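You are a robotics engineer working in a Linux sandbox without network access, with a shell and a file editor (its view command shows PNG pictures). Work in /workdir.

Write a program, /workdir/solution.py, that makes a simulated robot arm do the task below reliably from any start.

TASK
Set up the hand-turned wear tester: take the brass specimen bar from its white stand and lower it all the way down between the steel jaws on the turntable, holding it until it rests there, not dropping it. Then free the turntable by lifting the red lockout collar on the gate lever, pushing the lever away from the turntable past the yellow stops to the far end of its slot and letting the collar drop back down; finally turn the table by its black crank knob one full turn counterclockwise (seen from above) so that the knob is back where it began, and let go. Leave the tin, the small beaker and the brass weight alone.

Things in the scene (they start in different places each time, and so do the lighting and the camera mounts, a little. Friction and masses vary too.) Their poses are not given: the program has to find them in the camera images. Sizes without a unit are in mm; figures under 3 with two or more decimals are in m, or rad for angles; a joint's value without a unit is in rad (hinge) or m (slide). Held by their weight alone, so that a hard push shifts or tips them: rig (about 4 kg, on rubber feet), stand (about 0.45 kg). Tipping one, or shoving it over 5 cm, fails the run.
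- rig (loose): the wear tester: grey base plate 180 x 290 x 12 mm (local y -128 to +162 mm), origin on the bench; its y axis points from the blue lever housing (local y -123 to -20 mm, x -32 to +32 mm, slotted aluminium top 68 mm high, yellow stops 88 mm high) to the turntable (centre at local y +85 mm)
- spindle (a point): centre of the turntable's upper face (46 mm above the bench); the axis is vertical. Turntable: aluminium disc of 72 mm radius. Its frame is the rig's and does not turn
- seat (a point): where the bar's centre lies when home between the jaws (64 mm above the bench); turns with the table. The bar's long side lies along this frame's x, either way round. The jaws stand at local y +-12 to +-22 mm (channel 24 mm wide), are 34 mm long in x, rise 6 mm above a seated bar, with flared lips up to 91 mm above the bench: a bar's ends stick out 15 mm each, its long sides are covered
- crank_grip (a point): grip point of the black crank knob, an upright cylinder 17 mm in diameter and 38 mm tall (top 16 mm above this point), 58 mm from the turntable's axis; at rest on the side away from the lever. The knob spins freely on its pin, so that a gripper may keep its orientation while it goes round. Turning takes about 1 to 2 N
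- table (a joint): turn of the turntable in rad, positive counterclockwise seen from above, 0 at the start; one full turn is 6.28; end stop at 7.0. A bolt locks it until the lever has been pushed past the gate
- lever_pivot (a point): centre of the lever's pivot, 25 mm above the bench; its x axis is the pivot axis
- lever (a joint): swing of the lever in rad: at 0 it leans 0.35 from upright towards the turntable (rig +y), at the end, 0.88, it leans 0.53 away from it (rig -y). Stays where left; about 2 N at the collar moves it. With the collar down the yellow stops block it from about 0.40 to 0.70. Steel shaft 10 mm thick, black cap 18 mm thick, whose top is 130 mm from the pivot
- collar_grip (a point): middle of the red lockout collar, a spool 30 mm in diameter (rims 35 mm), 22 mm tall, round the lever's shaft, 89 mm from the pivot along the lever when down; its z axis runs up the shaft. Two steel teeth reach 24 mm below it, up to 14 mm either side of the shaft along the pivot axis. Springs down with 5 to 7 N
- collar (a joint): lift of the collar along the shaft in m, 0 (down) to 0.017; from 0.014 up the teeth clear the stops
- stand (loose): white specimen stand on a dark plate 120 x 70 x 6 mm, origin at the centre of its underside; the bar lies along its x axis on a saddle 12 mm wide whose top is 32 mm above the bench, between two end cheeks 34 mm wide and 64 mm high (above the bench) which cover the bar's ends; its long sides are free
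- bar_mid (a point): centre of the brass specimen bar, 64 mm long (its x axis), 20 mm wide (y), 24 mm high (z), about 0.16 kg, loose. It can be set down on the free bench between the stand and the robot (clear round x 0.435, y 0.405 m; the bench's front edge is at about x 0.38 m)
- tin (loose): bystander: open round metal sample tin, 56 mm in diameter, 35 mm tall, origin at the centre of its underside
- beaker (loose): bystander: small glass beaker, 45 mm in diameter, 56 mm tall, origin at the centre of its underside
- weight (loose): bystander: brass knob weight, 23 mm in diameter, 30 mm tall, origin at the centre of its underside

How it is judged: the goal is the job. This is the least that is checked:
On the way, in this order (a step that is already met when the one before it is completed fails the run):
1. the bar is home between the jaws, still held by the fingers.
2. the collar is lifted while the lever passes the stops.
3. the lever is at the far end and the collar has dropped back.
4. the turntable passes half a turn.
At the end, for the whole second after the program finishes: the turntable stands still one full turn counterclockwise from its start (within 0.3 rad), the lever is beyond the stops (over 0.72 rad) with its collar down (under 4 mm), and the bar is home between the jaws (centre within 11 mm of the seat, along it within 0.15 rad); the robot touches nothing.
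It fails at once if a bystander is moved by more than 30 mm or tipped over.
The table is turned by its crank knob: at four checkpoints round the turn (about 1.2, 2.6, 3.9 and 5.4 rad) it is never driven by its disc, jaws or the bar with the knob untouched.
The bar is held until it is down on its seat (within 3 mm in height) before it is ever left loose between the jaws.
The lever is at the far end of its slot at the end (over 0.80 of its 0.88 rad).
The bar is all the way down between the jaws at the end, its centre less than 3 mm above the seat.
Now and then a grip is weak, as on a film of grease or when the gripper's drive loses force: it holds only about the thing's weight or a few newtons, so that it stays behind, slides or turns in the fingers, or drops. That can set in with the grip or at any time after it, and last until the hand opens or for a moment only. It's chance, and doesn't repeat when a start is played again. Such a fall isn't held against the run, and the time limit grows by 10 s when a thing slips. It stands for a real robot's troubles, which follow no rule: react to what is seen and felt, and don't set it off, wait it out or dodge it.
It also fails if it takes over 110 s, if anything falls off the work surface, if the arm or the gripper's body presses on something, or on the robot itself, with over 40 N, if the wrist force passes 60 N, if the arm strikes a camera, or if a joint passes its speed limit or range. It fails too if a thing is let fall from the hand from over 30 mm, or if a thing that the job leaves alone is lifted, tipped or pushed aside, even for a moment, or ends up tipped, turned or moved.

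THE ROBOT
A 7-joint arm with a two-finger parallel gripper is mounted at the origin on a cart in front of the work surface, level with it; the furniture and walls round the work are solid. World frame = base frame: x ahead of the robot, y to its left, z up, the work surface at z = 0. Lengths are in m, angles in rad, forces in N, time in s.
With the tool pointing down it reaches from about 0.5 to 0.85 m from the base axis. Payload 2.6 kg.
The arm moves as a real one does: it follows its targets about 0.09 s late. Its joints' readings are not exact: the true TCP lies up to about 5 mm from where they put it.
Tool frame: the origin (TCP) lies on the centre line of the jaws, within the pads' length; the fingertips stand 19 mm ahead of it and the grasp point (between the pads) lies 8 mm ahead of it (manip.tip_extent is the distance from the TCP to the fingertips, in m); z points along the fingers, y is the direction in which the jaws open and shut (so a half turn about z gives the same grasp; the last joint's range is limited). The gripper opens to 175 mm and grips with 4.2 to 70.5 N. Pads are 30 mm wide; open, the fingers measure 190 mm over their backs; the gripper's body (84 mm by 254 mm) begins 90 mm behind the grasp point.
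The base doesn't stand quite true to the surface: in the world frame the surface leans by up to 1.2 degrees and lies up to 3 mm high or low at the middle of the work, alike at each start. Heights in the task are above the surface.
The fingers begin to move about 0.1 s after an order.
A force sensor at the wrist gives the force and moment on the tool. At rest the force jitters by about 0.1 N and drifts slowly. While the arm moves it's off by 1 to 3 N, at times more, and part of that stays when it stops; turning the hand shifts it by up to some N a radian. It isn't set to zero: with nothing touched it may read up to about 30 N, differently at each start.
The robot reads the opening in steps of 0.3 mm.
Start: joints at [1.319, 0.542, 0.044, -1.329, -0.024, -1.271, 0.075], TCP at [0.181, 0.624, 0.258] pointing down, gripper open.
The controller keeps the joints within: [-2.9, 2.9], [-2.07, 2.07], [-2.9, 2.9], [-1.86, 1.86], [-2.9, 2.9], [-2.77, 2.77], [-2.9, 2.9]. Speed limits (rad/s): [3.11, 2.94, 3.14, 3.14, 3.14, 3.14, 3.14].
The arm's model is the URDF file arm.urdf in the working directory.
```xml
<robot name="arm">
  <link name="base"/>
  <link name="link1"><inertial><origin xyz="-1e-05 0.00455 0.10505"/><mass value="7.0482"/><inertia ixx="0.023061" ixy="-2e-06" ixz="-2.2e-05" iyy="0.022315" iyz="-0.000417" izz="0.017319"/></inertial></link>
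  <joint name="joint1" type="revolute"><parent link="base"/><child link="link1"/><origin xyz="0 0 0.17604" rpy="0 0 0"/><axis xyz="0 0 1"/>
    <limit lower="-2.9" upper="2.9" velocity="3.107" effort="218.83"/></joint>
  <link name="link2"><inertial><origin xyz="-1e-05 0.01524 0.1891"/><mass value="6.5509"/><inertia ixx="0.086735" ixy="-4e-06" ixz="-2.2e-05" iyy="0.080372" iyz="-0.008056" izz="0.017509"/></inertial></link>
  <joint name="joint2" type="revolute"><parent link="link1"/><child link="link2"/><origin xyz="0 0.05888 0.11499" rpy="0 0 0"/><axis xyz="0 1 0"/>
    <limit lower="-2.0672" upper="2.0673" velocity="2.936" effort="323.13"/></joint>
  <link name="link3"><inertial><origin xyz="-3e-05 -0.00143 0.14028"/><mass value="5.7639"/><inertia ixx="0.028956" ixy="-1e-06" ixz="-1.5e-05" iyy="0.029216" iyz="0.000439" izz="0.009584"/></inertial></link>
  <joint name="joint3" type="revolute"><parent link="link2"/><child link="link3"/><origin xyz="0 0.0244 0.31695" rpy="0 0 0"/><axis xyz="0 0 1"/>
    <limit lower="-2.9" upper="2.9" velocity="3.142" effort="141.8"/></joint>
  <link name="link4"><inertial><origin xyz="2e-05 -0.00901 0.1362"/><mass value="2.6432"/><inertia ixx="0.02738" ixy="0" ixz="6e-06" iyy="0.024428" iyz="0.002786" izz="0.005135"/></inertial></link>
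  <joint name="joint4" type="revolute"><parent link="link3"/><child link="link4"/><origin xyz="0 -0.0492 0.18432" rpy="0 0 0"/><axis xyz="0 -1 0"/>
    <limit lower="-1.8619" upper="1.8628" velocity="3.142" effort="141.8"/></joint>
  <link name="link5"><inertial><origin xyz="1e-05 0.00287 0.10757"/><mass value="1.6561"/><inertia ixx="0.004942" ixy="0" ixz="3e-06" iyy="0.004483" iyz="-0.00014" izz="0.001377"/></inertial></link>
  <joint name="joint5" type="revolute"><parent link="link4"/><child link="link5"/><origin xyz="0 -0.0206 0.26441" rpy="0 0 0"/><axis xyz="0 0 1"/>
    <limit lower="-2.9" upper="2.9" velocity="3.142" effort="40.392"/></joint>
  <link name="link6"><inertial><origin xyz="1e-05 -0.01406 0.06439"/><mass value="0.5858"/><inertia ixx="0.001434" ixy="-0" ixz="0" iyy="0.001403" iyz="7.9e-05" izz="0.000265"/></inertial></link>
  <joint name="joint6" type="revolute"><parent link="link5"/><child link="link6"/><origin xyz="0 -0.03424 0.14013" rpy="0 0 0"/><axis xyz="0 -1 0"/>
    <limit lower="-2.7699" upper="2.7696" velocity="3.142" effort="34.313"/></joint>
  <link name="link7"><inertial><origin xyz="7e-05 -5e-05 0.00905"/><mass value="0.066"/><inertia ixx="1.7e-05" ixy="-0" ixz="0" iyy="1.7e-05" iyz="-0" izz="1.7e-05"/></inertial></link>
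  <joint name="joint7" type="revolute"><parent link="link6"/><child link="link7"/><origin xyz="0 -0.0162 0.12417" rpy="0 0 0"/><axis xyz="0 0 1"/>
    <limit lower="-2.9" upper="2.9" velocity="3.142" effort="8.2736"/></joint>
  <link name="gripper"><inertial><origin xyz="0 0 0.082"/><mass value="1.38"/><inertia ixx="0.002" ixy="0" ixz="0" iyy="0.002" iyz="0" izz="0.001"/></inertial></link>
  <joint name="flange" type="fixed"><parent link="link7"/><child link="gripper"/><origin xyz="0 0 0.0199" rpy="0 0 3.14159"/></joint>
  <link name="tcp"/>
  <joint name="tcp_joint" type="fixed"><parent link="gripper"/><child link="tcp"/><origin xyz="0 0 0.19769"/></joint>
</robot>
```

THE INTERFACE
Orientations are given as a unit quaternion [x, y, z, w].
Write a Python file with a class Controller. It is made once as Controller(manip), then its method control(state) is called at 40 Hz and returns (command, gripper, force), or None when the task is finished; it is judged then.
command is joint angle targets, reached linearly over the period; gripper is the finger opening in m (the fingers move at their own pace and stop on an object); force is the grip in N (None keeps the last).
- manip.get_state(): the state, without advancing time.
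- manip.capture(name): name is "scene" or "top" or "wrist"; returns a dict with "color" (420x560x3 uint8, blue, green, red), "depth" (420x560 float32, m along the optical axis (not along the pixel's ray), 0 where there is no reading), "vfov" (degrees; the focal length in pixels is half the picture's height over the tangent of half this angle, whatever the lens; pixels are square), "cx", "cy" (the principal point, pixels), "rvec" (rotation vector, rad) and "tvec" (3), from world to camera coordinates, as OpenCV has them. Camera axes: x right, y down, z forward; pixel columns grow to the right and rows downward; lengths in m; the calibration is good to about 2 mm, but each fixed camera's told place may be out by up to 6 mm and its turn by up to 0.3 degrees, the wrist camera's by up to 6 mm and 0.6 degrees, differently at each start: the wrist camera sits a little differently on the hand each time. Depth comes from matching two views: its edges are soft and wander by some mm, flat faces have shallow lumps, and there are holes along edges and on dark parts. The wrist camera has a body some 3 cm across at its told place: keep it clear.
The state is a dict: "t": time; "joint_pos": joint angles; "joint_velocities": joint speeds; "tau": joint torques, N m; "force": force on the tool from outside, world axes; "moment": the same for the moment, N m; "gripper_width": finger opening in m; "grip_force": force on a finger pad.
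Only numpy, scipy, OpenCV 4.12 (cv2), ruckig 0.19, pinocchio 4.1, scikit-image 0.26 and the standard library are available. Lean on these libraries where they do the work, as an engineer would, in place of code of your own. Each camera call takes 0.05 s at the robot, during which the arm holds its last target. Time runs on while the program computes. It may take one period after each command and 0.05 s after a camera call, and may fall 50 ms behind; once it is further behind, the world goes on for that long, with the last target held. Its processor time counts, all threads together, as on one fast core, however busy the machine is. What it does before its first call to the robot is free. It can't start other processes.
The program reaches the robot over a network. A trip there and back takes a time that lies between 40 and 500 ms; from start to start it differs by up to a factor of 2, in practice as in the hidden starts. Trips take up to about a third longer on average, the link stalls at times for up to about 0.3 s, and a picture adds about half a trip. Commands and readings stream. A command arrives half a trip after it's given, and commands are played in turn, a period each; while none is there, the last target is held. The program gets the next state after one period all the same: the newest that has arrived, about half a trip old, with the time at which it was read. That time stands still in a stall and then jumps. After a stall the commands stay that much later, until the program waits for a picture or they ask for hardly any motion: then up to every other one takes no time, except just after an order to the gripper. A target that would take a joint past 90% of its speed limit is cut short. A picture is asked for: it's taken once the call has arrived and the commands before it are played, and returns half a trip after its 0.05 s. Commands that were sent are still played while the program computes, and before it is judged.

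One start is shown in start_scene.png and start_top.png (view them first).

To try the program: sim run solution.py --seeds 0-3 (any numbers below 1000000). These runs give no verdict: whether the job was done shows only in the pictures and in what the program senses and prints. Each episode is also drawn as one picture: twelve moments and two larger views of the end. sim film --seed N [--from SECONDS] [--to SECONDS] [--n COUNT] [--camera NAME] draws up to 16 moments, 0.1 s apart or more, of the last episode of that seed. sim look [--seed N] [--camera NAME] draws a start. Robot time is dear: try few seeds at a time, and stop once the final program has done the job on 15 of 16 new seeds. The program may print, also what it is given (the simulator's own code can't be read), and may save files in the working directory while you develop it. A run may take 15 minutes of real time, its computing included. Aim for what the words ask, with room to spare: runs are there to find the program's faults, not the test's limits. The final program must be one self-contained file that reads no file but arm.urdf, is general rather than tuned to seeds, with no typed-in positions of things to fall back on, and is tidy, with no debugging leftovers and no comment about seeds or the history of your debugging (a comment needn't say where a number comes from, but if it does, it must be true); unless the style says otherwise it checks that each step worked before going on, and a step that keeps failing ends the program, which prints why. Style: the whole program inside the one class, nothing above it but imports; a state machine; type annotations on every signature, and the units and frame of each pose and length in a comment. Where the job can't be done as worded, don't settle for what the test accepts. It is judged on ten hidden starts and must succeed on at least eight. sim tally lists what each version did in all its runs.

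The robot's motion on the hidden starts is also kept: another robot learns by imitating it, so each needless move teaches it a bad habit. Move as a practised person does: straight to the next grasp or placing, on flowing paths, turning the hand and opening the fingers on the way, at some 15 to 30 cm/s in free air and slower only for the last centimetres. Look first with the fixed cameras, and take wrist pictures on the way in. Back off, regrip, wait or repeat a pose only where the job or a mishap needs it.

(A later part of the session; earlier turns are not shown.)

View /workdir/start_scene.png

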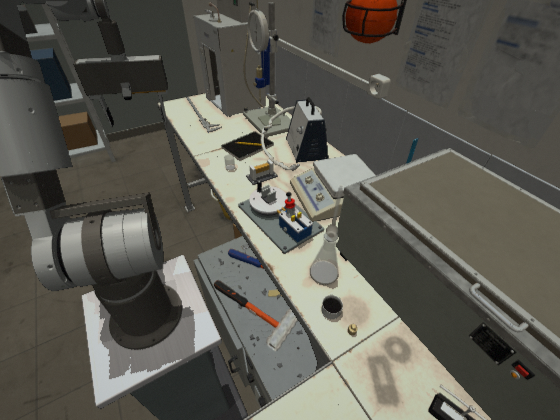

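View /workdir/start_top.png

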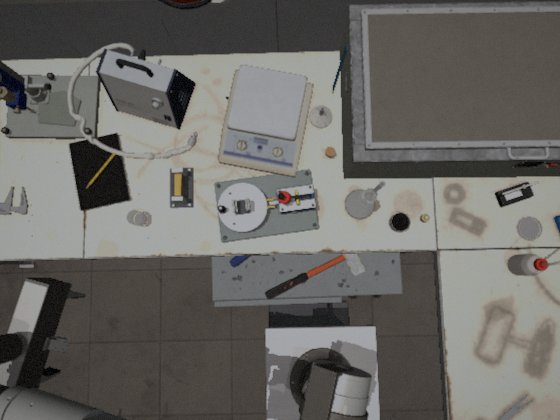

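```bash
cd /workdir; cat > solution.py <<'E'
from collections import Counter
from itertools import product
from types import SimpleNamespace
from typing import Any, Callable, Generator, Optional

import cv2
import numpy as np
import pinocchio as pin
from ruckig import InputParameter, Ruckig, Trajectory
from scipy import ndimage
from scipy.optimize import least_squares
from scipy.spatial.transform import Rotation
from skimage.measure import find_contours


class Controller:
    """Loads the bar into the wear tester, frees the turntable and cranks it once round.

    A state machine: each state is a generator that yields one command per period and
    returns the name of the next state.

        survey -> sight -> grasp -> set_down -> sight -> grasp -> insert
               -> reach_collar -> swing -> reach_knob -> crank -> leave

    The stand covers the bar's ends and the jaws cover its sides, so the bar is set down on
    the bench once and taken again by its ends. A lost bar leads to the state search.

    Units: m, rad, N, s. Frames:
      world  the robot's base frame; used wherever no other frame is named.
      tool   as in the task. The grasp frame is the same, moved to the grasp point.
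      rig    as in the task, but with its origin on the bench under the turntable's axis.
      bar    origin at the centre, x along the 64 mm side, z along the 24 mm side.
    A "frame" is a 4 x 4 transform. A "pose" of the hand is [x, y, z, yaw, lean, swivel]:
    the grasp point (m, world), the heading of tool x (rad, world), the hand's lean from
    upright towards that heading (rad) and the angle of joint 3 (rad).
    A "height" is in m above the bench.
    """

    Command = tuple[np.ndarray, float, float]  # joint targets (rad), opening (m), grip (N)
    Action = Generator[Command, None, Any]
    State = Generator[Command, None, str]

    PERIOD = 0.025  # s
    MAX_VISITS = 6  # per state
    TIME_LIMIT = 105.0  # s

    # Hand (m, tool frame).
    GRASP_AHEAD = 0.008
    PAD_HALF = 0.015
    PAD_ROOT = -0.042  # z of the step from finger to pad
    PAD_THICKNESS = 0.0028
    FINGER_THICKNESS = 0.011
    HOUSING_FACE = 0.0253  # x of the gripper's face that the wrist camera sees
    BODY_HALF = (0.042, 0.127)  # x, y
    BODY_BEHIND = 0.090  # from the grasp point

    # Bar (m, bar frame) and the free bench named in the task (m, world x and y).
    BAR_HALF = np.array([0.032, 0.010, 0.012])
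    FREE_SPOT = np.array([0.435, 0.405])

    # Rig (m, rig frame).
    DISC_RADIUS = 0.072
    DISC_TOP = 0.046
    PLATE_CENTRE = np.array([0.0, -0.068])
    PLATE_HALF = np.array([0.090, 0.145])
    SEAT = np.array([0.0, 0.0, 0.064])
    LIP_TOP = 0.091
    PIVOT = np.array([0.0, -0.145, 0.025])
    COLLAR_RADIUS = 0.089  # from the pivot, collar down
    COLLAR_TRAVEL = 0.017
    CRANK_RADIUS = 0.058
    KNOB_GRIP = 0.074
    LEVER_LEAN = 0.35  # rad from upright towards the turntable at lever angle 0
    LEVER_END = 0.88  # rad

    # Speeds (m/s), grips (N) and finger openings (m).
    FAST, NEAR, CREEP = 0.28, 0.10, 0.02
    BAR_GRIP, COLLAR_GRIP, KNOB_GRIP_FORCE = 16.0, 20.0, 10.0
    SIDE_OPENING, END_OPENING, COLLAR_OPENING, KNOB_OPENING = 0.050, 0.088, 0.060, 0.042
    ROLL_LEAN = 0.6  # rad either side of upright, to roll a bar that lies on its wide side

    def __init__(self, manip: Any) -> None:
        self.manip = manip
        self.model = pin.buildModelFromUrdf("arm.urdf")
        self.data = self.model.createData()
        self.tcp = self.model.getFrameId("tcp")
        self.tips = manip.tip_extent - self.GRASP_AHEAD  # m, grasp point to fingertips

        self.state: dict[str, Any] = {}
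        self.joints = np.zeros(7)  # rad, last targets
        self.pose = np.zeros(6)  # pose last commanded
        self.home = np.zeros(6)  # pose at the start
        self.opening = 0.175  # m, last order
        self.grip = self.BAR_GRIP  # N, last order
        self.held_width = 0.0  # m, opening at which the fingers met the thing held
        self.force_zero = np.zeros(3)  # N, world: reading at the last picture
        self.swivel = 0.0  # rad, joint 3 while working

        self.camera_fix = np.eye(4)  # frame of the true wrist camera in the told one
        self.bench = np.zeros(3)  # plane z = a x + b y + c (m, world)
        self.clutter = np.zeros((0, 3))  # m, world: points of everything on the bench
        self.rig = np.eye(4)  # frame of the rig, world
        self.bar = np.eye(4)  # frame of the bar, world
        self.bar_in_hand = np.eye(4)  # frame of the bar in the grasp frame
        self.plan = SimpleNamespace()  # the grip chosen for the bar
        self.sight_pose = np.zeros(6)  # pose from which to look at the bar next
        self.pivot = np.zeros(3)  # m, world
        self.lever = 0.0  # rad
        self.lift = 0.0  # m, collar along the shaft
        self.table = 0.0  # rad

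        self.visits: Counter[str] = Counter()
        self.trouble = ""
        self.machine = self.run()

    def control(self, state: dict[str, Any]) -> Optional[Command]:
        self.state = state
        return next(self.machine, None)

    # ------------------------------------------------------------------ state machine

    def run(self) -> Action:
        states = {step.__name__: step for step in (
            self.survey, self.sight, self.search, self.grasp, self.set_down, self.insert,
            self.reach_collar, self.swing, self.reach_knob, self.crank, self.leave)}
        name = "survey"
        while name in states:
            self.visits[name] += 1
            if self.visits[name] > self.MAX_VISITS:
                name = self.report("failed", f"{name} keeps failing ({self.trouble})")
            elif self.state["t"] > self.TIME_LIMIT:
                name = self.report("failed", f"out of time before {name} ({self.trouble})")
            else:
                name = yield from states[name]()
        print(f"{name} at {self.state['t']:.1f} s")

    def report(self, following: str, trouble: str) -> str:
        """Prints what went wrong and passes on the name of the state that deals with it."""
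        self.trouble = trouble
        print(f"{self.state['t']:.1f} s: {trouble} -> {following}")
        return following

    def survey(self) -> State:
        """Finds the rig and the bar from above and calibrates the wrist camera."""
        self.joints = np.array(self.state["joint_pos"])
        hand = self.hand_frame(self.joints)
        self.home = np.r_[hand[:3, 3], self.heading(hand), 0.0, self.joints[2]]
        self.pose = self.home.copy()
        self.calibrate_camera()
        view = self.look("top")
        if not self.find_rig(view):
            return self.report("survey", "the rig is not to be seen")
        bar = self.find_bar(view)
        if bar is None:
            return self.report("survey", "the bar is not to be seen")
        near = np.linalg.norm(view.points[..., :2] - self.rig[:2, 3], axis=-1) < 0.38
        self.clutter = view.points[near & view.solid & ~bar.pixels & (view.height > 0.02)]
        self.choose_swivel()
        self.aim_at(bar.frame)
        self.visits["survey"] = 0
        yield from self.glide([(self.sight_pose, self.FAST, 0.0)], self.SIDE_OPENING)
        return "sight"

    def sight(self) -> State:
        """Looks at the bar from just above it and chooses a grip."""
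        view = self.look("wrist")
        bar = self.find_bar(view)
        if bar is None:
            return self.report("search", "the bar is not under the hand")
        if self.visits["sight"] == 1:
            shift = bar.frame[:3, 3] - self.bar[:3, 3]  # m, world: the top camera's error
            shift[2] = self.bench_z(self.rig[:2, 3]) - self.rig[2, 3]
            self.rig[:3, 3] += shift
            self.clutter += shift
        if not self.choose_grip(view, bar):
            return self.report("search", "there is no room for the fingers at the bar")
        yield self.command()
        return "grasp"

    def search(self) -> State:
        """Finds a lost bar: first under the hand, then from above with the arm drawn back."""
        above = self.raised(self.pose, 0.13)
        above[4] = 0.0
        yield from self.glide([(self.raised(self.pose, 0.11), self.NEAR * 2, 0.01),
                               (above, self.FAST, 0.0)], self.END_OPENING, 0.3)
        yield from self.await_fingers()
        view = self.look("wrist")
        bar = self.find_bar(view)
        if bar is not None and self.choose_grip(view, bar):
            return "grasp"
        if bar is None:
            yield from self.glide([(self.raised(self.pose, 0.18), self.FAST, 0.03),
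                                   (self.home, self.FAST, 0.0)])
            bar = self.find_bar(self.look("top"))
        if bar is None:
            return self.report("failed", "the bar is nowhere to be seen")
        self.aim_at(bar.frame)
        yield from self.glide([(self.sight_pose, self.FAST, 0.0)])
        return "sight"

    def grasp(self) -> State:
        """Closes the fingers on the bar with the chosen grip."""
        goal = self.plan.pose
        legs = [(self.backed(goal, 0.012), self.NEAR * 1.5, 0.005), (goal, self.NEAR / 2, 0.0)]
        aside = np.linalg.norm(goal[:2] - self.pose[:2]) + 0.05 * np.abs(goal - self.pose)[3:5].sum()
        if aside > 0.015:
            legs.insert(0, (self.raised(self.backed(goal, 0.06), self.height(self.pose)),
                            self.FAST, 0.004))
        if not (yield from self.glide(legs, self.plan.opening, guard=self.bumped)):
            return self.report("search", "the fingers met something on the way to the bar")
        self.bar_in_hand = np.linalg.inv(self.frame(goal)) @ self.bar
        if not (yield from self.close(self.BAR_GRIP, *self.plan.widths)):
            yield from self.release(self.plan.opening)
            return self.report("search", "the fingers did not close on the bar")
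        return "insert" if self.plan.ready else "set_down"

    def set_down(self) -> State:
        """Stands the bar on the free bench and turns the hand towards its ends."""
        goal = self.choose_set_down()
        travel = np.linalg.norm(goal[:2] - self.pose[:2])
        clear = 0.03 if travel < 0.04 else self.clear_height(goal)  # height of the bar's underside
        rise = clear + self.height(goal)
        legs = [(self.raised(self.pose, rise + 0.012), self.FAST, 0.012),
                (self.raised(goal, rise), self.FAST, 0.025),
                (self.shifted(goal, 0.004), self.FAST * 0.7, 0.004),
                (self.shifted(goal, -0.001), self.CREEP, 0.0)]
        arrived = yield from self.glide(legs, guard=self.carry_fault)
        if self.emptied():
            return self.report("search", "the bar slipped out on the way to the bench")
        if not arrived and self.pose[2] > goal[2] + 0.025:
            yield from self.glide([(self.shifted(self.pose, 0.02), self.NEAR, 0.0)])
            return self.report("set_down", "the bar met something on the way to the bench")
        yield from self.release(self.END_OPENING)
        self.bar = self.frame(self.pose) @ self.bar_in_hand
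        above = self.shifted(self.pose, 0.03)
        above[3:5] = self.hand_yaw(self.heading(self.bar) + np.pi / 2), 0.0
        yield from self.glide([(above, self.NEAR, 0.0)])
        return "sight"

    def insert(self) -> State:
        """Carries the bar over the jaws, lowers it home and lets go once it is seen there."""
        if not self.is_home(self.bar):
            hover = self.shifted(self.seat_pose(), self.LIP_TOP + 0.014 + self.BAR_HALF[2] - self.SEAT[2])
            on_spot = np.linalg.norm(self.pose[:2] - self.FREE_SPOT) < 0.03
            legs = [(self.raised(self.pose, self.height(hover)), self.FAST, 0.07 if on_spot else 0.01),
                    (hover, self.FAST, 0.0)]
            yield from self.glide(legs, guard=self.emptied)
            view = self.look("wrist")
            if self.emptied():
                return self.report("search", "the bar slipped out on the way to the jaws")
            if not self.fit_rig(view):
                return self.report("insert", "the turntable is not to be seen")
            bar = self.find_bar(view)
            if bar is not None:
                self.bar = bar.frame
                self.bar_in_hand = np.linalg.inv(view.hand) @ bar.frame
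            if bar is None or abs(self.roll_in_hand()) > 0.5:
                return self.report("set_down", "the bar has turned in the fingers")
            goal = self.seat_pose()
            legs = [(self.shifted(goal, 0.040), self.NEAR, 0.004),
                    (self.shifted(goal, 0.004), self.NEAR * 0.7, 0.003),
                    (self.shifted(goal, -0.001), self.CREEP, 0.0)]
            yield from self.glide(legs, guard=self.carry_fault)
        yield from self.hold(0.05)
        view = self.look("wrist")
        bar = self.find_bar(view)
        if self.emptied():
            return self.report("search", "the bar slipped out over the jaws")
        if bar is None or not self.is_home(bar.frame):
            self.bar = self.frame(self.raised(self.pose, 0.2))
            return self.report("insert", "the bar did not go all the way down")
        yield from self.release(self.END_OPENING - 0.008)
        return "reach_collar"

    def reach_collar(self) -> State:
        """Looks at the collar on the way in and grips it."""
        first = self.visits["reach_collar"] == 1
        if first:
            self.pivot = self.apply(self.rig, self.PIVOT)
            standoff = self.backed(self.collar_pose(self.lever, 0.0), 0.04)
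            yield from self.glide([(self.shifted(self.pose, 0.04), self.FAST, 0.03),
                                   (standoff, self.FAST, 0.0)], self.COLLAR_OPENING, 0.5)
            if not self.fit_collar(self.look("wrist"), True):
                self.visits["reach_collar"] = 0
                return self.report("failed", "the collar is not to be seen")
        goal = self.collar_pose(self.lever, self.lift)
        if not (yield from self.glide([(goal, self.NEAR, 0.0)], guard=self.bumped)):
            return self.report("failed", "the fingers met something on the way to the collar")
        if not (yield from self.close(self.COLLAR_GRIP, 0.027, 0.039)):
            yield from self.release(self.COLLAR_OPENING)
            self.fit_collar(self.look("wrist"), False)
            return self.report("reach_collar", "the fingers did not close on the collar")
        return "swing"

    def swing(self) -> State:
        """Lifts the collar, swings the lever to the far end, lets the collar down and checks."""
        top = self.COLLAR_TRAVEL + 0.0005
        path = self.blend(np.array([self.lever, self.lift]), [
            (np.array([self.lever, top]), self.profile(top - self.lift, 0.06), 0.1),
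            (np.array([self.LEVER_END, top]), self.profile(0.106 * (self.LEVER_END - self.lever), 0.08), 0.02),
            (np.array([self.LEVER_END, 0.002]), self.profile(top, 0.08), 0.0)])
        poses = np.array([self.collar_pose(angle, lift) for angle, lift in path])
        yield from self.follow(poses, guard=self.lever_fault)
        yield from self.release(self.COLLAR_OPENING)
        if not self.fit_collar(self.look("wrist"), False):
            return self.report("failed", "the collar is not to be seen")
        if self.lever < self.LEVER_END - 0.045 or self.lift > 0.005:
            return self.report("reach_collar", f"the lever stopped at {self.lever:.2f} rad")
        return "reach_knob"

    def reach_knob(self) -> State:
        """Looks at the crank knob on the way in and grips it."""
        yaw = self.hand_yaw(self.heading(self.rig) + np.pi / 2 + self.table)
        hover = self.shifted(self.knob_pose(self.table, yaw), 0.045)
        legs = [(self.raised(self.pose, self.height(hover) + 0.01), self.FAST, 0.015), (hover, self.FAST, 0.0)]
        yield from self.glide(legs, self.KNOB_OPENING, 0.6)
        view = self.look("wrist")
        if not (self.fit_rig(view) and self.fit_knob(view)):
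            return self.report("reach_knob", "the knob is not to be seen")
        goal = self.knob_pose(self.table, yaw)
        if not (yield from self.glide([(goal, self.NEAR * 1.2, 0.0)], guard=self.bumped)):
            return self.report("reach_knob", "the fingers met something on the way to the knob")
        if not (yield from self.close(self.KNOB_GRIP_FORCE, 0.013, 0.021)):
            yield from self.release(self.KNOB_OPENING)
            return self.report("reach_knob", "the fingers did not close on the knob")
        return "crank"

    def crank(self) -> State:
        """Takes the knob round to one full turn, lets go and checks where it stands."""
        rest = 2 * np.pi - self.table
        angles = self.table + rest * self.profile(abs(rest) * self.CRANK_RADIUS, 0.12, 0.4)
        poses = np.array([self.knob_pose(angle, self.pose[3]) for angle in angles])
        yield from self.follow(poses, guard=self.crank_fault)
        self.table = angles[min(self.played, len(angles) - 1)]
        yield from self.release(self.KNOB_OPENING)
        if not self.fit_knob(self.look("wrist")):
            return self.report("reach_knob", "the knob is not between the fingers")
        if abs(self.table - 2 * np.pi) > 0.12:
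            return self.report("reach_knob", f"the table stopped at {self.table:.2f} rad")
        return "leave"

    def leave(self) -> State:
        """Lifts the hand clear of the rig."""
        yield from self.glide([(self.shifted(self.pose, 0.06), self.FAST, 0.0)])
        yield from self.hold(0.1)
        return "done"

    # ------------------------------------------------------------------ what is felt

    def felt(self) -> np.ndarray:
        """Force on the hand since the last picture (N, world)."""
        return self.state["force"] - self.force_zero

    def bumped(self) -> bool:
        return bool(np.linalg.norm(self.felt()) > 10.0)

    def emptied(self) -> bool:
        return bool(self.state["gripper_width"] < self.held_width - 0.007)

    def carry_fault(self) -> bool:
        return self.emptied() or self.bumped()

    def lever_fault(self) -> bool:
        return self.emptied() or bool(np.linalg.norm(self.felt()) > 22.0)

    def crank_fault(self) -> bool:
        return self.emptied() or bool(np.linalg.norm(self.felt()) > 20.0)

    # ------------------------------------------------------------------ where to put the hand

    def aim_at(self, bar: np.ndarray) -> None:
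        """Sets the pose from which to look at a bar (frame, world), fingers across it."""
        self.bar = bar
        above = np.r_[bar[:3, 3] + [0.0, 0.0, 0.065], self.hand_yaw(self.heading(bar)), 0.0, self.swivel]
        self.sight_pose = self.raised(above, 0.11)

    def choose_swivel(self) -> None:
        """Swings the elbow out until the lever's far end is inside the arm's reach."""
        self.pivot = self.apply(self.rig, self.PIVOT)
        for self.swivel in np.arange(-0.8, -1.65, -0.1):
            if self.reachable(self.collar_pose(self.LEVER_END, 0.0), 0.1):
                break

    def choose_grip(self, view: SimpleNamespace, bar: SimpleNamespace) -> bool:
        """Takes the most useful grip on the bar for which the hand has room."""
        self.bar = bar.frame
        centre, along, normal = bar.frame[:3, 3], bar.frame[:3, 0], bar.normal  # world
        obstacles = view.points[view.solid & ~view.fingers & ~bar.pixels]
        obstacles = obstacles[np.linalg.norm(obstacles - centre, axis=1) < 0.1]
        half = self.BAR_HALF[2 if bar.upright else 1]  # m, centre to the face it lies on
        options = []  # by the ends?, lean off the bar's face (rad), shift along it (m), tips above its underside (m)
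        if abs(along[2]) < 0.15:
            leans = (0.0,) if bar.upright else (self.ROLL_LEAN, -self.ROLL_LEAN)
            options += product([True], leans, [0.0], [0.004, 0.009] if bar.upright else [0.003])
        options += product([False], [0.0], [0.0, 0.008, -0.008, 0.016, -0.016], [0.004, 0.009])
        if abs(along[2]) < 0.15:
            options += product([True], [0.0], [0.0], [0.004, 0.009, 0.013])
        for gap, (ends, lean, shift, above) in product([0.012, 0.005], options):
            yaw = self.hand_yaw(self.heading(bar.frame) + ends * np.pi / 2)
            tilt = np.arctan2(normal[:2] @ [np.cos(yaw), np.sin(yaw)], normal[2])
            depth = (half - above - self.PAD_HALF * abs(np.sin(lean))) / np.cos(lean)
            pose = self.backed(np.r_[centre + shift * along, yaw, tilt + lean, self.swivel], self.tips - depth)
            width = 2 * self.BAR_HALF[0 if ends else 1 if bar.upright else 2]
            if self.has_room(pose, obstacles, width, width + 2 * gap) and self.reachable(pose, 0.02):
                if not bar.upright and ends:  # the face turned to the hand is to become the top
                    self.bar = self.rolled_towards(self.bar, self.frame(pose))
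                self.plan = SimpleNamespace(pose=pose, opening=width + 2 * gap, ready=ends and bar.upright,
                                            ends=ends, rolls=lean != 0.0,
                                            widths=(0.060, 0.068) if ends else (0.017, 0.028))
                return True
        return False

    def rolled_towards(self, bar: np.ndarray, hand: np.ndarray) -> np.ndarray:
        """The bar's frame, or its half-turned twin, whose z points back up the hand (frames, world)."""
        return bar if bar[:3, 2] @ hand[:3, 2] < 0 else bar @ np.diag([1.0, -1.0, -1.0, 1.0])

    def has_room(self, pose: np.ndarray, obstacles: np.ndarray, width: float, opening: float) -> bool:
        """Whether the hand can come down to a pose and close from opening to width (m) among points (m, world)."""
        inverse = np.linalg.inv(self.frame(pose))
        x, y, z = self.apply(inverse, obstacles).T
        fingers = ((np.abs(x) < self.PAD_HALF + 0.002) & (z < self.tips + 0.001) & (np.abs(y) > width / 2 + 0.001)
                   & (np.abs(y) < opening / 2 + self.FINGER_THICKNESS + 0.002))
        x, y, z = self.apply(inverse, self.clutter).T
        body = ((np.abs(x) < self.BODY_HALF[0] + 0.003) & (np.abs(y) < self.BODY_HALF[1] + 0.003)
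                & (z < 0.003 - self.BODY_BEHIND))
        return fingers.sum() < 12 and body.sum() < 3

    def roll_in_hand(self) -> float:
        """The hand's lean (rad) at which the held bar would lie level on its proper face."""
        up = self.bar_in_hand[:3, 2]
        if not self.plan.ends:
            along = self.bar_in_hand[:3, 0]
            return float(np.arctan(along[2] / along[0])) * -1.0
        return float(-np.arctan2(up[0], -up[2]))

    def pose_placing(self, centre: np.ndarray, yaw: float, lean: float) -> np.ndarray:
        """The pose, with this yaw and lean (rad), that brings the held bar's centre to a point (m, world)."""
        pose = np.r_[centre, yaw, lean, self.swivel]
        pose[:3] -= self.frame(pose)[:3, :3] @ self.bar_in_hand[:3, 3]
        return pose

    def seat_pose(self) -> np.ndarray:
        """The pose that has the held bar home between the jaws."""
        return self.pose_placing(self.apply(self.rig, self.SEAT), self.heading(self.rig) + np.pi / 2,
                                 self.roll_in_hand())

    def choose_set_down(self) -> np.ndarray:
        """The pose that has the held bar on the free bench, lying as it will in the jaws if there is room."""
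        lean = np.clip(self.roll_in_hand(), -self.ROLL_LEAN, self.ROLL_LEAN) if self.plan.rolls or self.plan.ready or not self.plan.ends else 0.0
        poses = []
        for turn, offset in product([0.0, 0.4, -0.4], [(0.0, 0.0), (0.0, 0.015), (0.0, -0.015)]):
            spot = self.FREE_SPOT + offset
            yaw = self.hand_yaw(self.heading(self.rig) + self.plan.ends * np.pi / 2 + turn)
            pose = self.pose_placing(np.r_[spot, self.bench_z(spot)], yaw, lean)
            pose[2] += np.abs((self.frame(pose) @ self.bar_in_hand)[2, :3]) @ self.BAR_HALF
            if self.has_room(pose, self.clutter, 0.0, self.END_OPENING):
                return pose
            poses.append(pose)
        return poses[0]

    def clear_height(self, goal: np.ndarray) -> float:
        """The height (m) that clears everything along the straight way from the hand to a pose."""
        way = goal[:2] - self.pose[:2]
        offsets = self.clutter[:, :2] - self.pose[:2]
        foot = np.clip(offsets @ way / (way @ way), 0.0, 1.0)[:, None] * way
        under = self.clutter[np.linalg.norm(offsets - foot, axis=1) < 0.055]
        return float(np.max(under[:, 2] - self.bench_z(under[:, :2]), initial=0.03)) + 0.008

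    def shaft(self, angle: float) -> np.ndarray:
        """Unit vector (world) up the lever's shaft at a lever angle (rad)."""
        lean = self.LEVER_LEAN - angle
        return self.rig[:3, :3] @ [0.0, np.sin(lean), np.cos(lean)]

    def collar_pose(self, angle: float, lift: float) -> np.ndarray:
        """The pose that holds the collar at a lever angle (rad) and lift (m).

        The hand turns with the lever and ends upright, so that it never leans over the far end.
        """
        collar = self.pivot + (self.COLLAR_RADIUS + lift) * self.shaft(angle)
        pose = np.r_[collar, self.heading(self.rig) + np.pi / 2, self.LEVER_END - angle, self.swivel]
        return self.backed(pose, -0.004)

    def knob_pose(self, angle: float, yaw: float) -> np.ndarray:
        """The pose, with this yaw (rad), that holds the knob at a table angle (rad)."""
        knob = [-self.CRANK_RADIUS * np.sin(angle), self.CRANK_RADIUS * np.cos(angle), self.KNOB_GRIP]
        return np.r_[self.apply(self.rig, np.array(knob)), yaw, 0.0, self.swivel]

    def is_home(self, bar: np.ndarray) -> bool:
        """Whether a bar (frame, world) rests on its seat."""
        local = np.linalg.inv(self.rig) @ bar
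        off = np.abs(local[:3, 3] - self.SEAT)
        return bool(np.all(off < [0.007, 0.005, 0.0018]) and abs(local[0, 0]) > 0.99)

    # ------------------------------------------------------------------ what is seen

    def look(self, camera: str) -> SimpleNamespace:
        """Takes a picture and turns it into points (m, world) and heights, one per pixel."""
        picture = self.manip.capture(camera)
        self.state = self.manip.get_state()
        self.force_zero = np.array(self.state["force"])
        view = SimpleNamespace(picture=picture, frame=self.told_frame(picture))
        holes = picture["depth"] == 0
        nearest = ndimage.distance_transform_edt(holes, return_distances=False, return_indices=True)
        depth = picture["depth"][tuple(nearest)]
        view.solid = cv2.morphologyEx(depth, cv2.MORPH_GRADIENT, np.ones((3, 3))) < 0.015 * depth
        view.fingers = np.zeros(depth.shape, bool)
        if camera == "wrist":
            view.hand = view.frame @ np.linalg.inv(self.camera_mount)
            view.frame = view.frame @ self.camera_fix
        rays = self.rays(picture, *np.indices(depth.shape))
        view.points = self.apply(view.frame, rays * depth[..., None])
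        if camera == "wrist":
            x, y, z = np.moveaxis(self.apply(np.linalg.inv(view.hand), view.points), -1, 0)
            outside = np.abs(y) - self.state["gripper_width"] / 2
            view.fingers = (z < -0.07) | ((z < self.tips + 0.002) & (np.abs(x) < self.PAD_HALF + 0.004)
                                          & (outside > -0.001) & (outside < self.FINGER_THICKNESS + 0.008))
        self.fit_bench(view, camera == "wrist")
        return view

    def told_frame(self, picture: dict[str, Any]) -> np.ndarray:
        """The camera's frame (world) as the robot tells it."""
        return np.linalg.inv(self.transform(Rotation.from_rotvec(picture["rvec"]), picture["tvec"]))

    def rays(self, picture: dict[str, Any], rows: np.ndarray, columns: np.ndarray) -> np.ndarray:
        """The pixels' rays in the camera's frame, at unit depth."""
        focal = picture["depth"].shape[0] / 2 / np.tan(np.radians(picture["vfov"]) / 2)  # pixels
        return np.stack([(columns - picture["cx"]) / focal, (rows - picture["cy"]) / focal,
                         np.ones(rows.shape)], axis=-1)

    def calibrate_camera(self) -> None:
        """Finds how the wrist camera really sits, from its view of the open fingers."""
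        picture = self.manip.capture("wrist")
        self.camera_mount = np.linalg.inv(self.hand_frame(self.joints)) @ self.told_frame(picture)
        mount = self.transform(Rotation.identity(), [0.0, 0.0, self.GRASP_AHEAD]) @ self.camera_mount
        depth = picture["depth"]
        points = self.apply(mount, (self.rays(picture, *np.indices(depth.shape)) * depth[..., None])[depth > 0])  # m, tool
        half = self.state["gripper_width"] / 2
        housing = points[points[:, 2] < -0.11][::40]
        fingers = points[(points[:, 2] > -0.075) & (points[:, 2] < 0.005)]
        fit = np.zeros(6)  # shift (m) and rotation vector (rad), tool frame
        fit[0] = self.HOUSING_FACE - np.median(housing[:, 0])
        sides = fingers[np.abs(fingers[:, 0] + fit[0]) < 0.010, 1]
        fit[1] = -(np.median(sides[sides > 0]) + np.median(sides[sides < 0])) / 2

        def correction(guess: np.ndarray) -> np.ndarray:
            return self.transform(Rotation.from_rotvec(guess[3:]), guess[:3])

        def misfit(guess: np.ndarray, inner: np.ndarray, front: np.ndarray) -> np.ndarray:
            frame = correction(guess)
            _, y, z = self.apply(frame, inner).T
            recess = self.PAD_THICKNESS / (1 + np.exp((z - self.PAD_ROOT) / 0.0008))
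            return np.r_[np.abs(y) - half - recess, self.apply(frame, front)[:, 0] - self.PAD_HALF,
                         self.apply(frame, housing)[:, 0] - self.HOUSING_FACE]

        for _ in range(3):
            x, y, z = self.apply(correction(fit), fingers).T
            outside = np.abs(y) - half
            inner = fingers[(np.abs(x) < 0.011) & (np.abs(outside - 0.0015) < 0.004)][::2]
            front = fingers[(np.abs(outside - 0.006) < 0.002) & (np.abs(x - self.PAD_HALF) < 0.004) & (z < -0.005)]
            fit = least_squares(misfit, fit, args=(inner, front), loss="soft_l1", f_scale=0.0005, x_scale=0.001).x
        self.camera_fix = np.linalg.inv(mount) @ correction(fit) @ mount

    def fit_bench(self, view: SimpleNamespace, keep: bool) -> None:
        """Fits the bench's plane to a view and gives the view its heights and its white-balanced colours."""
        points = view.points[::3, ::3].reshape(-1, 3)
        design = np.c_[points[:, :2], np.ones(len(points))]
        rise = points[:, 2] - design @ self.bench
        near = (np.abs(rise) < 0.015) & (np.linalg.norm(points[:, :2] - self.FREE_SPOT, axis=1) < 0.4)
        view.bench = self.bench
        if near.sum() > 300:
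            on = near & (np.abs(rise - np.percentile(rise[near], 20)) < 0.004)
            for band in (0.004, 0.003, 0.002, 0.002):  # m
                view.bench = np.linalg.lstsq(design[on], points[on, 2], rcond=None)[0]
                on = near & (np.abs(design @ view.bench - points[:, 2]) < band)
            self.white = np.median(view.picture["color"][::3, ::3].reshape(-1, 3)[on], axis=0)
        if keep or not self.bench.any():
            self.bench = view.bench
        view.height = view.points[..., 2] - view.points[..., :2] @ view.bench[:2] - view.bench[2]
        view.colour = cv2.blur(view.picture["color"].astype(np.float32), (2, 2)) if False else view.picture["color"] / self.white

    def red(self, view: SimpleNamespace) -> np.ndarray:
        """Mask of the red pixels at the heights where the collar can be."""
        blue, green, red = np.moveaxis(view.colour, -1, 0)
        return (red > 1.7 * np.maximum(green, blue)) & (red > 0.12) & (np.abs(view.height - 0.115) < 0.035)

    def find_rig(self, view: SimpleNamespace) -> bool:
        """Finds the rig as a red collar with a disc at the right distance and height."""
        labels, count = ndimage.label(self.red(view))
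        level = view.points[np.abs(view.height - self.DISC_TOP) < 0.005][:, :2]
        distance = -self.PIVOT[1] - self.COLLAR_RADIUS * np.sin(self.LEVER_LEAN - 0.1)  # m, collar to axis
        best = 0
        for label in range(1, count + 1):
            blob = view.points[labels == label][:, :2]
            if len(blob) < 20:
                continue
            collar = np.median(blob, axis=0)
            near = level[np.linalg.norm(level - collar, axis=1) < distance + self.DISC_RADIUS + 0.02]
            for yaw in np.radians(np.arange(-180, 180, 3)):
                centre = collar + distance * np.array([-np.sin(yaw), np.cos(yaw)])
                score = np.sum(np.linalg.norm(near - centre, axis=1) < self.DISC_RADIUS)
                if score > best:
                    best, self.rig = score, self.bench_frame(centre, yaw, view.bench)
        return best > 0 and self.fit_rig(view)

    def outline(self, view: SimpleNamespace, level: float, ceiling: float, heights: tuple[float, float]) -> np.ndarray:
        """Where the rays through the contour at a height cross two other heights (all m).

        Gives x and y (m, world) as 2 x n x 2. Steps to anything over the ceiling are left out.
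        """
        near = np.linalg.norm(view.points[..., :2] - self.apply(self.rig, np.r_[self.PLATE_CENTRE, 0.0])[:2], axis=-1) < 0.2
        usable = near & (cv2.dilate(view.height, np.ones((5, 5))) < ceiling) & (cv2.erode(view.height, np.ones((5, 5))) > -0.01)
        pixels = np.vstack([np.zeros((0, 2)), *find_contours(view.height, level, mask=usable)])
        rays = self.rays(view.picture, *pixels.T) @ view.frame[:3, :3].T
        eye = view.frame[:3, 3]
        eye_height = eye[2] - view.bench @ [eye[0], eye[1], 1.0]
        descent = rays[:, :2] @ view.bench[:2] - rays[:, 2]
        return np.array([eye[:2] + ((eye_height - height) / descent)[:, None] * rays[:, :2] for height in heights])

    def fit_rig(self, view: SimpleNamespace) -> bool:
        """Refines the rig's frame from the outlines of the disc and the base plate."""
        disc = self.outline(view, 0.029, 0.056, (self.DISC_TOP, self.DISC_TOP - 0.010))
        plate = self.outline(view, 0.006, 0.025, (0.012, 0.006))

        def misfit(guess: np.ndarray, use: np.ndarray) -> np.ndarray:
            """guess: axis x and y (m, world), yaw (rad), swelling of the disc and of the plate (m)."""
            cos, sin = np.cos(guess[2]), np.sin(guess[2])
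            local = (plate - guess[:2]) @ [[cos, -sin], [sin, cos]] - self.PLATE_CENTRE
            rim = np.linalg.norm(disc - guess[:2], axis=-1).min(axis=0) - self.DISC_RADIUS - guess[3]
            return np.r_[rim, self.box_distance(local, self.PLATE_HALF).min(axis=0) - guess[4]][use]

        fit = np.r_[self.rig[:2, 3], self.heading(self.rig), 0.0, 0.0]
        every = np.arange(disc.shape[1] + plate.shape[1])
        for band in (0.020, 0.008, 0.004):  # m
            use = every[np.abs(misfit(fit, every)) < band]
            if min(np.sum(use < disc.shape[1]), np.sum(use >= disc.shape[1])) < 60:
                return False
            fit = least_squares(misfit, fit, args=(use,), loss="cauchy", f_scale=band / 5, ftol=1e-4,
                                x_scale=[0.001, 0.001, 0.01, 0.001, 0.001]).x
        radius = np.linalg.norm(view.points[..., :2] - fit[:2], axis=-1)
        face = (radius > 0.036) & (radius < 0.066) & (np.abs(view.height - self.DISC_TOP) < 0.005)
        if face.sum() < 100 or np.abs(fit[3:]).max() > 0.005:
            return False
        self.rig = self.bench_frame(fit[:2], fit[2], view.bench)
        self.rig[2, 3] += np.median(view.height[face]) - self.DISC_TOP
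        return True

    def find_bar(self, view: SimpleNamespace) -> Optional[SimpleNamespace]:
        """Finds the brass-coloured thing whose upper face has the bar's size."""
        blue, green, red = np.moveaxis(view.colour, -1, 0)
        brass = ((blue < 0.7 * np.minimum(red, green * 1.1)) & (green > 0.6 * red) & (green < 1.25 * red)
                 & (red > 0.1) & (view.height > -0.005) & (view.height < 0.2))
        labels, _ = ndimage.label(ndimage.binary_opening(brass, np.ones((2, 2))))
        best, found = 1.0, None
        for label in np.flatnonzero(np.bincount(labels.ravel()) > 50)[1:]:
            blob = labels == label
            points = view.points[blob & (view.height > 0.01)]
            face = self.upper_face(points, view.frame[:3, 3]) if len(points) > 40 else None
            if face is None:
                continue
            frame, length, width = face
            error = np.hypot((length - 0.063) / 0.016, (width - 0.021) / 0.011)
            if error < best:
                normal = frame[:3, 2].copy()
                top = frame[2, 3] - view.bench @ [*frame[:2, 3], 1.0]  # height
                upright = top > 0.022 if top < 0.026 and normal[2] > 0.99 else width < 0.0215
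                frame[:3, 3] -= normal * self.BAR_HALF[2 if upright else 1]
                if not upright:
                    frame = frame @ self.transform(Rotation.from_euler("x", np.pi / 2), np.zeros(3))
                best = error
                found = SimpleNamespace(frame=frame, normal=normal, upright=upright, size=(length, width),
                                        pixels=ndimage.binary_dilation(blob, iterations=3))
        return found

    def upper_face(self, points: np.ndarray, eye: np.ndarray) -> Optional[tuple[np.ndarray, float, float]]:
        """Frame (world), length and width (m) of the largest upward face among points (m, world)."""
        sample = points[::len(points) // 400 + 1]
        a, b, c = sample[np.random.default_rng(0).integers(len(sample), size=(3, 120))]
        normals = np.cross(b - a, c - a)
        normals /= np.linalg.norm(normals, axis=1, keepdims=True) + 1e-12
        band = 0.0012 + 0.001 * np.linalg.norm(eye - sample[0])  # m
        votes = np.sum(np.abs(sample @ normals.T - np.sum(a * normals, axis=1)) < band, axis=0)
        votes *= np.abs(normals[:, 2]) > 0.65
        if votes.max() < 30:
            return None
        centre, normal = a[votes.argmax()], normals[votes.argmax()]
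        for _ in range(3):
            face = points[np.abs((points - centre) @ normal) < band]
            centre = face.mean(axis=0)
            along, _, normal = np.linalg.svd(face - centre, full_matrices=False)[2]
        normal = normal * np.sign(normal[2])
        axes = np.c_[along, np.cross(normal, along), normal]
        low, high = np.percentile((face - centre) @ axes, [2, 98], axis=0)
        centre = centre + axes[:, :2] @ (low + high)[:2] / 2
        length, width, _ = (high - low) / 0.96
        return self.transform(Rotation.from_matrix(axes), centre), length, width

    def fit_collar(self, view: SimpleNamespace, down: bool) -> bool:
        """Reads the lever's angle and the collar's lift; a collar known to be down corrects the pivot."""
        near = np.linalg.norm(view.points - self.pivot, axis=-1) < 0.135
        points = view.points[ndimage.binary_erosion(self.red(view) & near)]
        if len(points) < 150:
            return False
        points = (points[::len(points) // 500 + 1] - self.pivot) @ self.rig[:3, :3]  # m, rig axes, from the pivot

        def misfit(guess: np.ndarray) -> np.ndarray:
            """guess: offset along the pivot's axis (m), lever angle (rad), lift (m)."""
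            up = self.shaft(guess[1]) @ self.rig[:3, :3]
            offsets = points - [guess[0], 0.0, 0.0] - (self.COLLAR_RADIUS + guess[2]) * up
            axial = offsets @ up
            section = np.c_[np.linalg.norm(offsets - axial[:, None] * up, axis=1), np.abs(axial)]
            return np.minimum(self.box_distance(section, np.array([0.015, 0.011])),
                              self.box_distance(section - [0.0, 0.0095], np.array([0.0175, 0.0015])))

        middle = np.median(points, axis=0)
        angle = self.LEVER_LEAN - np.arctan2(middle[1], middle[2]) + 0.07
        lift = np.percentile(np.linalg.norm(points, axis=1), 85) - self.COLLAR_RADIUS - 0.012
        fit = least_squares(misfit, [0.0, angle, lift], loss="soft_l1", f_scale=0.001, x_scale=[0.001, 0.01, 0.001])
        if np.median(np.abs(fit.fun)) > 0.002:
            return False
        across, self.lever, self.lift = fit.x
        self.pivot = self.pivot + across * self.rig[:3, 0]
        if down:
            self.pivot += self.lift * self.shaft(self.lever)
            self.lift = 0.0
        return True

    def fit_knob(self, view: SimpleNamespace) -> bool:
        """Reads the table's angle from the knob's top, counting whole turns as the hand made them."""
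        fingers = ndimage.binary_dilation(view.fingers, iterations=5)
        x, y, z = self.apply(np.linalg.inv(self.rig), view.points[~fingers & view.solid]).T
        top = (np.abs(np.hypot(x, y) - self.CRANK_RADIUS) < 0.012) & (np.abs(z - self.KNOB_GRIP - 0.016) < 0.004)
        if top.sum() < 60:
            return False
        angle = np.arctan2(-np.median(x[top]), np.median(y[top]))
        self.table += (angle - self.table + np.pi) % (2 * np.pi) - np.pi
        return True

    # ------------------------------------------------------------------ moving

    def command(self) -> Command:
        return self.joints, self.opening, self.grip

    def hold(self, duration: float) -> Action:
        """Keeps the targets for a time (s)."""
        for _ in range(round(duration / self.PERIOD)):
            yield self.command()

    def close(self, grip: float, narrowest: float, widest: float) -> Action:
        """Grips with a force (N); true if the fingers stop at an opening between the limits (m)."""
        self.opening, self.grip = 0.0, grip
        for _ in range(round(1.5 / self.PERIOD)):
            yield self.command()
            self.held_width = self.state["gripper_width"]
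            if self.held_width < narrowest or (self.held_width < widest and self.state["grip_force"] > 0.6 * grip):
                break
        return narrowest < self.held_width < widest

    def release(self, opening: float) -> Action:
        """Opens to a width (m) and waits until the fingers are seen to have let go."""
        self.opening = opening
        yield from self.await_fingers(min(opening - 0.002, self.held_width + 0.004))

    def await_fingers(self, width: Optional[float] = None) -> Action:
        """Waits until the fingers have opened to a width (m), by default the one ordered."""
        for _ in range(round(1.5 / self.PERIOD)):
            yield self.command()
            if self.state["gripper_width"] > (width or self.opening - 0.003):
                break

    def profile(self, length: float, speed: float, acceleration: float = 0.9) -> np.ndarray:
        """Jerk-limited progress from 0 to 1, one value per period, over a length (m; m/s; m/s^2)."""
        move = InputParameter(1)
        move.current_position, move.target_position = [0.0], [max(length, 1e-4)]
        move.max_velocity, move.max_acceleration, move.max_jerk = [speed], [acceleration], [8 * acceleration]
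        trajectory = Trajectory(1)
        Ruckig(1).calculate(move, trajectory)
        times = np.linspace(0.0, trajectory.duration, int(trajectory.duration / self.PERIOD) + 2)[1:]
        return np.array([trajectory.at_time(time)[0][0] for time in times]) / move.target_position[0]

    def blend(self, start: np.ndarray, legs: list[tuple[np.ndarray, np.ndarray, float]]) -> np.ndarray:
        """Overlaps legs (goal, progress, share of the leg still to go when the next begins) into one path."""
        path = np.tile(start, (sum(len(leg[1]) for leg in legs), 1))
        begin = end = 0
        for goal, progress, share in legs:
            path[begin:begin + len(progress)] += np.outer(progress, goal - start)
            path[begin + len(progress):] += goal - start
            end = max(end, begin + len(progress))
            begin += min(int(np.searchsorted(progress, 1.0 - share)) + 1, len(progress))
            start = goal
        return path[:end]

    def glide(self, legs: list[tuple[np.ndarray, float, float]], opening: Optional[float] = None,
              opening_delay: float = 0.0, guard: Optional[Callable[[], bool]] = None) -> Action:
        """Flows through legs of (pose, speed in m/s, rounding of the corner after it in m).

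        The fingers go to the opening (m) after the delay (s). False if the guard stopped the move.
        """
        timed, start = [], self.pose
        for goal, speed, rounding in legs:
            turn = np.linalg.norm((goal - start)[3:])  # rad
            length = max(np.linalg.norm((goal - start)[:3]), turn * speed / 1.7, 1e-4)
            acceleration = min(0.9, 6.0 * length / max(turn, 1e-6))
            timed.append((goal, self.profile(length, speed, acceleration), rounding / length))
            start = goal
        return (yield from self.follow(self.blend(self.pose, timed), opening, opening_delay, guard))

    def follow(self, poses: np.ndarray, opening: Optional[float] = None, opening_delay: float = 0.0,
               guard: Optional[Callable[[], bool]] = None) -> Action:
        """Plays one pose per period; brakes and returns false when the guard fires."""
        for self.played, pose in enumerate(poses):
            if opening is not None and self.played * self.PERIOD >= opening_delay:
                self.opening = opening
            step = pose - self.pose
            if guard is not None and guard():
                for share in (0.7, 0.4, 0.15):
                    yield self.move_to(self.pose + share * step)
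                return False
            yield self.move_to(pose)
        self.opening = self.opening if opening is None else opening
        return True

    def move_to(self, pose: np.ndarray) -> Command:
        self.pose = pose
        self.joints = np.clip(self.solve(pose, self.joints, 3), self.model.lowerPositionLimit + 0.015,
                              self.model.upperPositionLimit - 0.015)
        return self.command()

    # ------------------------------------------------------------------ geometry

    def hand_frame(self, joints: np.ndarray) -> np.ndarray:
        """The grasp frame (world) at joint angles (rad)."""
        pin.framesForwardKinematics(self.model, self.data, joints)
        frame = self.data.oMf[self.tcp].homogeneous.copy()
        frame[:3, 3] += self.GRASP_AHEAD * frame[:3, 2]
        return frame

    def solve(self, pose: np.ndarray, joints: np.ndarray, iterations: int) -> np.ndarray:
        """Joint angles (rad) for a pose, by Newton steps from nearby ones."""
        goal = self.frame(pose)
        joints, free = joints.copy(), [0, 1, 3, 4, 5, 6]
        joints[2] = pose[5]
        for _ in range(iterations):
            now = self.hand_frame(joints)
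            jacobian = pin.computeFrameJacobian(self.model, self.data, joints, self.tcp, pin.LOCAL_WORLD_ALIGNED)[:, free]
            error = np.r_[(goal - now)[:3] @ [0.0, 0.0, -self.GRASP_AHEAD, 1.0], pin.log3(goal[:3, :3] @ now[:3, :3].T)]
            joints[free] += np.linalg.solve(jacobian.T @ jacobian + 1e-5 * np.eye(6), jacobian.T @ error)
        return joints

    def reachable(self, pose: np.ndarray, margin: float) -> bool:
        """Whether the arm, going there from where it is, ends at a pose a margin (rad) inside its ranges."""
        joints = self.joints
        for between in np.linspace(self.pose, pose, 10):
            joints = self.solve(between, joints, 2)
        return bool(np.all(np.abs(joints) < self.model.upperPositionLimit - margin)
                    and np.allclose(self.hand_frame(joints), self.frame(pose), atol=0.005))

    def frame(self, pose: np.ndarray) -> np.ndarray:
        """The grasp frame (world) of a pose."""
        return self.transform(Rotation.from_euler("ZYX", [pose[3], pose[4], np.pi]), pose[:3])

    def backed(self, pose: np.ndarray, distance: float) -> np.ndarray:
        """A pose drawn back along the fingers by a distance (m)."""
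        return pose - np.r_[distance * self.frame(pose)[:3, 2], 0.0, 0.0, 0.0]

    def shifted(self, pose: np.ndarray, distance: float) -> np.ndarray:
        """A pose moved up by a distance (m)."""
        return pose + [0.0, 0.0, distance, 0.0, 0.0, 0.0]

    def raised(self, pose: np.ndarray, height: float) -> np.ndarray:
        """A pose moved up to at least a height (m)."""
        return self.shifted(pose, max(height - self.height(pose), 0.0))

    def height(self, pose: np.ndarray) -> float:
        """The height (m) of a pose's grasp point."""
        return float(pose[2] - self.bench_z(pose[:2]))

    def bench_z(self, place: np.ndarray) -> np.ndarray:
        """The bench's z (m, world) at x and y (m, world)."""
        return place @ self.bench[:2] + self.bench[2]

    def bench_frame(self, place: np.ndarray, yaw: float, plane: np.ndarray) -> np.ndarray:
        """The frame (world) lying on a plane at x and y (m, world) with a yaw (rad)."""
        rotation = Rotation.from_rotvec([plane[1], -plane[0], 0.0]) * Rotation.from_euler("z", yaw)
        return self.transform(rotation, np.r_[place, place @ plane[:2] + plane[2]])

    @staticmethod
    def hand_yaw(yaw: float) -> float:
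        """Of a yaw (rad) and its half turn, the one well inside the last joint's range."""
        return (yaw + 0.85) % np.pi - 0.85

    @staticmethod
    def heading(frame: np.ndarray) -> float:
        """The yaw (rad) of a frame's x axis."""
        return float(np.arctan2(frame[1, 0], frame[0, 0]))

    @staticmethod
    def transform(rotation: Rotation, origin: Any) -> np.ndarray:
        """The frame with a rotation and an origin (m)."""
        frame = np.eye(4)
        frame[:3, :3], frame[:3, 3] = rotation.as_matrix(), origin
        return frame

    @staticmethod
    def apply(frame: np.ndarray, points: np.ndarray) -> np.ndarray:
        """Points (m) given in a frame, in that frame's parent."""
        return points @ frame[:3, :3].T + frame[:3, 3]

    @staticmethod
    def box_distance(points: np.ndarray, half: np.ndarray) -> np.ndarray:
        """Signed distance (m) of points (m) from a box about their origin with half sides (m)."""
        beyond = np.abs(points) - half
        return np.linalg.norm(np.maximum(beyond, 0.0), axis=-1) + np.minimum(beyond.max(axis=-1), 0.0)
E
cat > off.py <<'E'
import pickle,glob,time,numpy as np
from solution import Controller
np.set_printoptions(precision=1,suppress=True,linewidth=170)
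class Mn:
    tip_extent=.019
    def capture(s,n): return s.o[s.k if n=='wrist' else n]
    def get_state(s): return s.o[s.k].get('st',s.st)
for f in sorted(glob.glob('d/cap*.pkl')+glob.glob('d/ex*.pkl')):
    m=Mn(); m.o=o=pickle.load(open(f,'rb')); m.k='wrist'; m.st=o['st'] if 'st' in o else o['log'][0][0]
    c=Controller(m); t=time.time(); c.control(m.st)
    print(f[-12:],'t',round(time.time()-t,2),c.rig[:3,3]*1e3,round(np.degrees(c.heading(c.rig)),1),'bar',c.bar[:3,3]*1e3,np.degrees(c.hand_yaw(c.heading(c.bar))).round(1),c.swivel,len(c.clutter))
    if 'seat' in o:
        for m.k in ['stand0','stand90','seat','seat0','lever']:
            t=time.time(); v=c.look('wrist'); t1=time.time(); b=c.find_bar(v); t2=time.time()
            print(m.k,round(t1-t,3),round(t2-t1,3),None if b is None else (b.frame[:3,3]*1e3,np.array(b.size)*1e3,b.normal*100,b.upright,np.degrees(c.hand_yaw(c.heading(b.frame))).round(1)))
            if m.k.startswith('stand'): t=time.time(); print('  grip',c.choose_grip(v,b),c.plan,round(time.time()-t,3))
            if m.k.startswith('seat'): t=time.time(); print('  rig',c.fit_rig(v),round(time.time()-t,3),c.rig[:3,3]*1e3,round(np.degrees(c.heading(c.rig)),1),c.fit_knob(v),c.table)
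            if m.k in('lever','seat0'): c.pivot=c.apply(c.rig,c.PIVOT); print('  collar',c.fit_collar(v,False),c.lever,c.lift)
E
OMP_NUM_THREADS=1 python off.py
```

```text
0.0 s: the bar is not to be seen -> survey
0.0 s: the bar is not to be seen -> survey
0.0 s: the bar is not to be seen -> survey
0.0 s: the bar is not to be seen -> survey
0.0 s: the bar is not to be seen -> survey
0.0 s: the bar is not to be seen -> survey
0.0 s: survey keeps failing (the bar is not to be seen) -> failed
failed at 0.0 s
98126943.pkl t 0.84 [505.4 210.9   3.7] -9.7 bar [0. 0. 0.] 0.0 0.0 0
14758868.pkl t 0.14 [491.5 242.5   3.2] -9.0 bar [555.3 424.5  46.8] 15.2 -1.4 11469
40346735.pkl t 0.18 [525.2 206.4   5.8] -11.5 bar [573.  426.1  47.9] 6.9 -0.9 13040
0.0 s: the bar is not to be seen -> survey
0.0 s: the rig is not to be seen -> survey
0.0 s: the rig is not to be seen -> survey
0.0 s: the rig is not to be seen -> survey
0.0 s: the rig is not to be seen -> survey
0.0 s: the rig is not to be seen -> survey
0.0 s: survey keeps failing (the rig is not to be seen) -> failed
failed at 0.0 s
52048492.pkl t 0.82 [477.6 204.   -5.2] -0.0 bar [0. 0. 0.] 0.0 0.0 0
0.0 s: the bar is not to be seen -> survey
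0.0 s: the bar is not to be seen -> survey
0.0 s: the bar is not to be seen -> survey
0.0 s: the bar is not to be seen -> survey
0.0 s: the bar is not to be seen -> survey
0.0 s: the bar is not to be seen -> survey
0.0 s: survey keeps failing (the bar is not to be seen) -> failed
failed at 0.0 s
71698824.pkl t 0.8 [520.5 229.3  -6.2] -5.3 bar [0. 0. 0.] 0.0 0.0 0
69216828.pkl t 0.13 [530.7 219.   -6.3] -10.0 bar [553.9 409.1  35.8] -10.6 -0.8 13633
d/ex_1.pkl t 0.15 [491.5 242.5   3.2] -9.0 bar [555.3 424.5  46.8] 15.2 -1.4 11469
stand0 0.024 0.01 (array([561.1, 424.9,  48.2]), array([62.1, 17.3]), array([ -0.1,  -0. , 100. ]), np.True_, np.float64(13.2))
  grip True namespace(pose=array([ 0.6,  0.4,  0.1,  0.2, -0. , -1.4]), opening=np.float64(0.044), ready=False, ends=False, rolls=False, widths=(0.017, 0.028)) 0.012
stand90 0.028 0.01 (array([560.4, 425.1,  48.3]), array([60.6, 17.9]), array([  0.5,  -1.6, 100. ]), np.True_, np.float64(12.3))
  grip True namespace(pose=array([ 0.6,  0.4,  0.1,  0.2,  0. , -1.4]), opening=np.float64(0.044), ready=False, ends=False, rolls=False, widths=(0.017, 0.028)) 0.008
seat 0.021 0.008 None
  rig True 0.048 [499.3 237.9   4. ] -8.6 True 0.00016807337798629973
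seat0 0.028 0.014 (array([559.9, 423.2,  48.5]), array([61.3, 18.5]), array([  0.6,  -2.2, 100. ]), np.True_, np.float64(13.7))
  rig True 0.041 [499.6 238.6   4.1] -8.5 True -0.020416446213243677
  collar True 0.11490408845090373 7.280899797151043e-05
lever 0.021 0.009 None
  collar True 0.10952309544475869 -0.0008264622766822494
d/ex_4.pkl t 0.18 [525.2 206.4   5.8] -11.5 bar [573.  426.1  47.9] 6.9 -0.9 13040
stand0 0.04 0.012 (array([570.9, 429.9,  48.4]), array([61.8, 17.3]), array([ -0.3,   0.9, 100. ]), np.True_, np.float64(6.6))
  grip True namespace(pose=array([ 0.6,  0.4,  0.1,  0.1, -0. , -0.9]), opening=np.float64(0.044), ready=False, ends=False, rolls=False, widths=(0.017, 0.028)) 0.01
stand90 0.024 0.011 (array([570.1, 430.6,  48.4]), array([61.8, 18.3]), array([  0.2,  -0.8, 100. ]), np.True_, np.float64(7.1))
  grip True namespace(pose=array([ 0.6,  0.4,  0.1,  0.1,  0. , -0.9]), opening=np.float64(0.044), ready=False, ends=False, rolls=False, widths=(0.017, 0.028)) 0.01
seat 0.028 0.008 None
  rig True 0.05 [526.5 210.1   3.9] -10.7 True 0.018236163956479867
seat0 0.019 0.011 (array([569.9, 428.6,  48.5]), array([61.3, 18.8]), array([  0.4,  -2.4, 100. ]), np.True_, np.float64(7.3))
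  rig True 0.041 [527.3 210.    3.8] -10.8 True -0.020029617271341227
  collar True 0.05028050708671915 0.00024969907351636626
lever 0.02 0.008 None
  collar True 0.04133995637805473 -0.0008715494227812723
```

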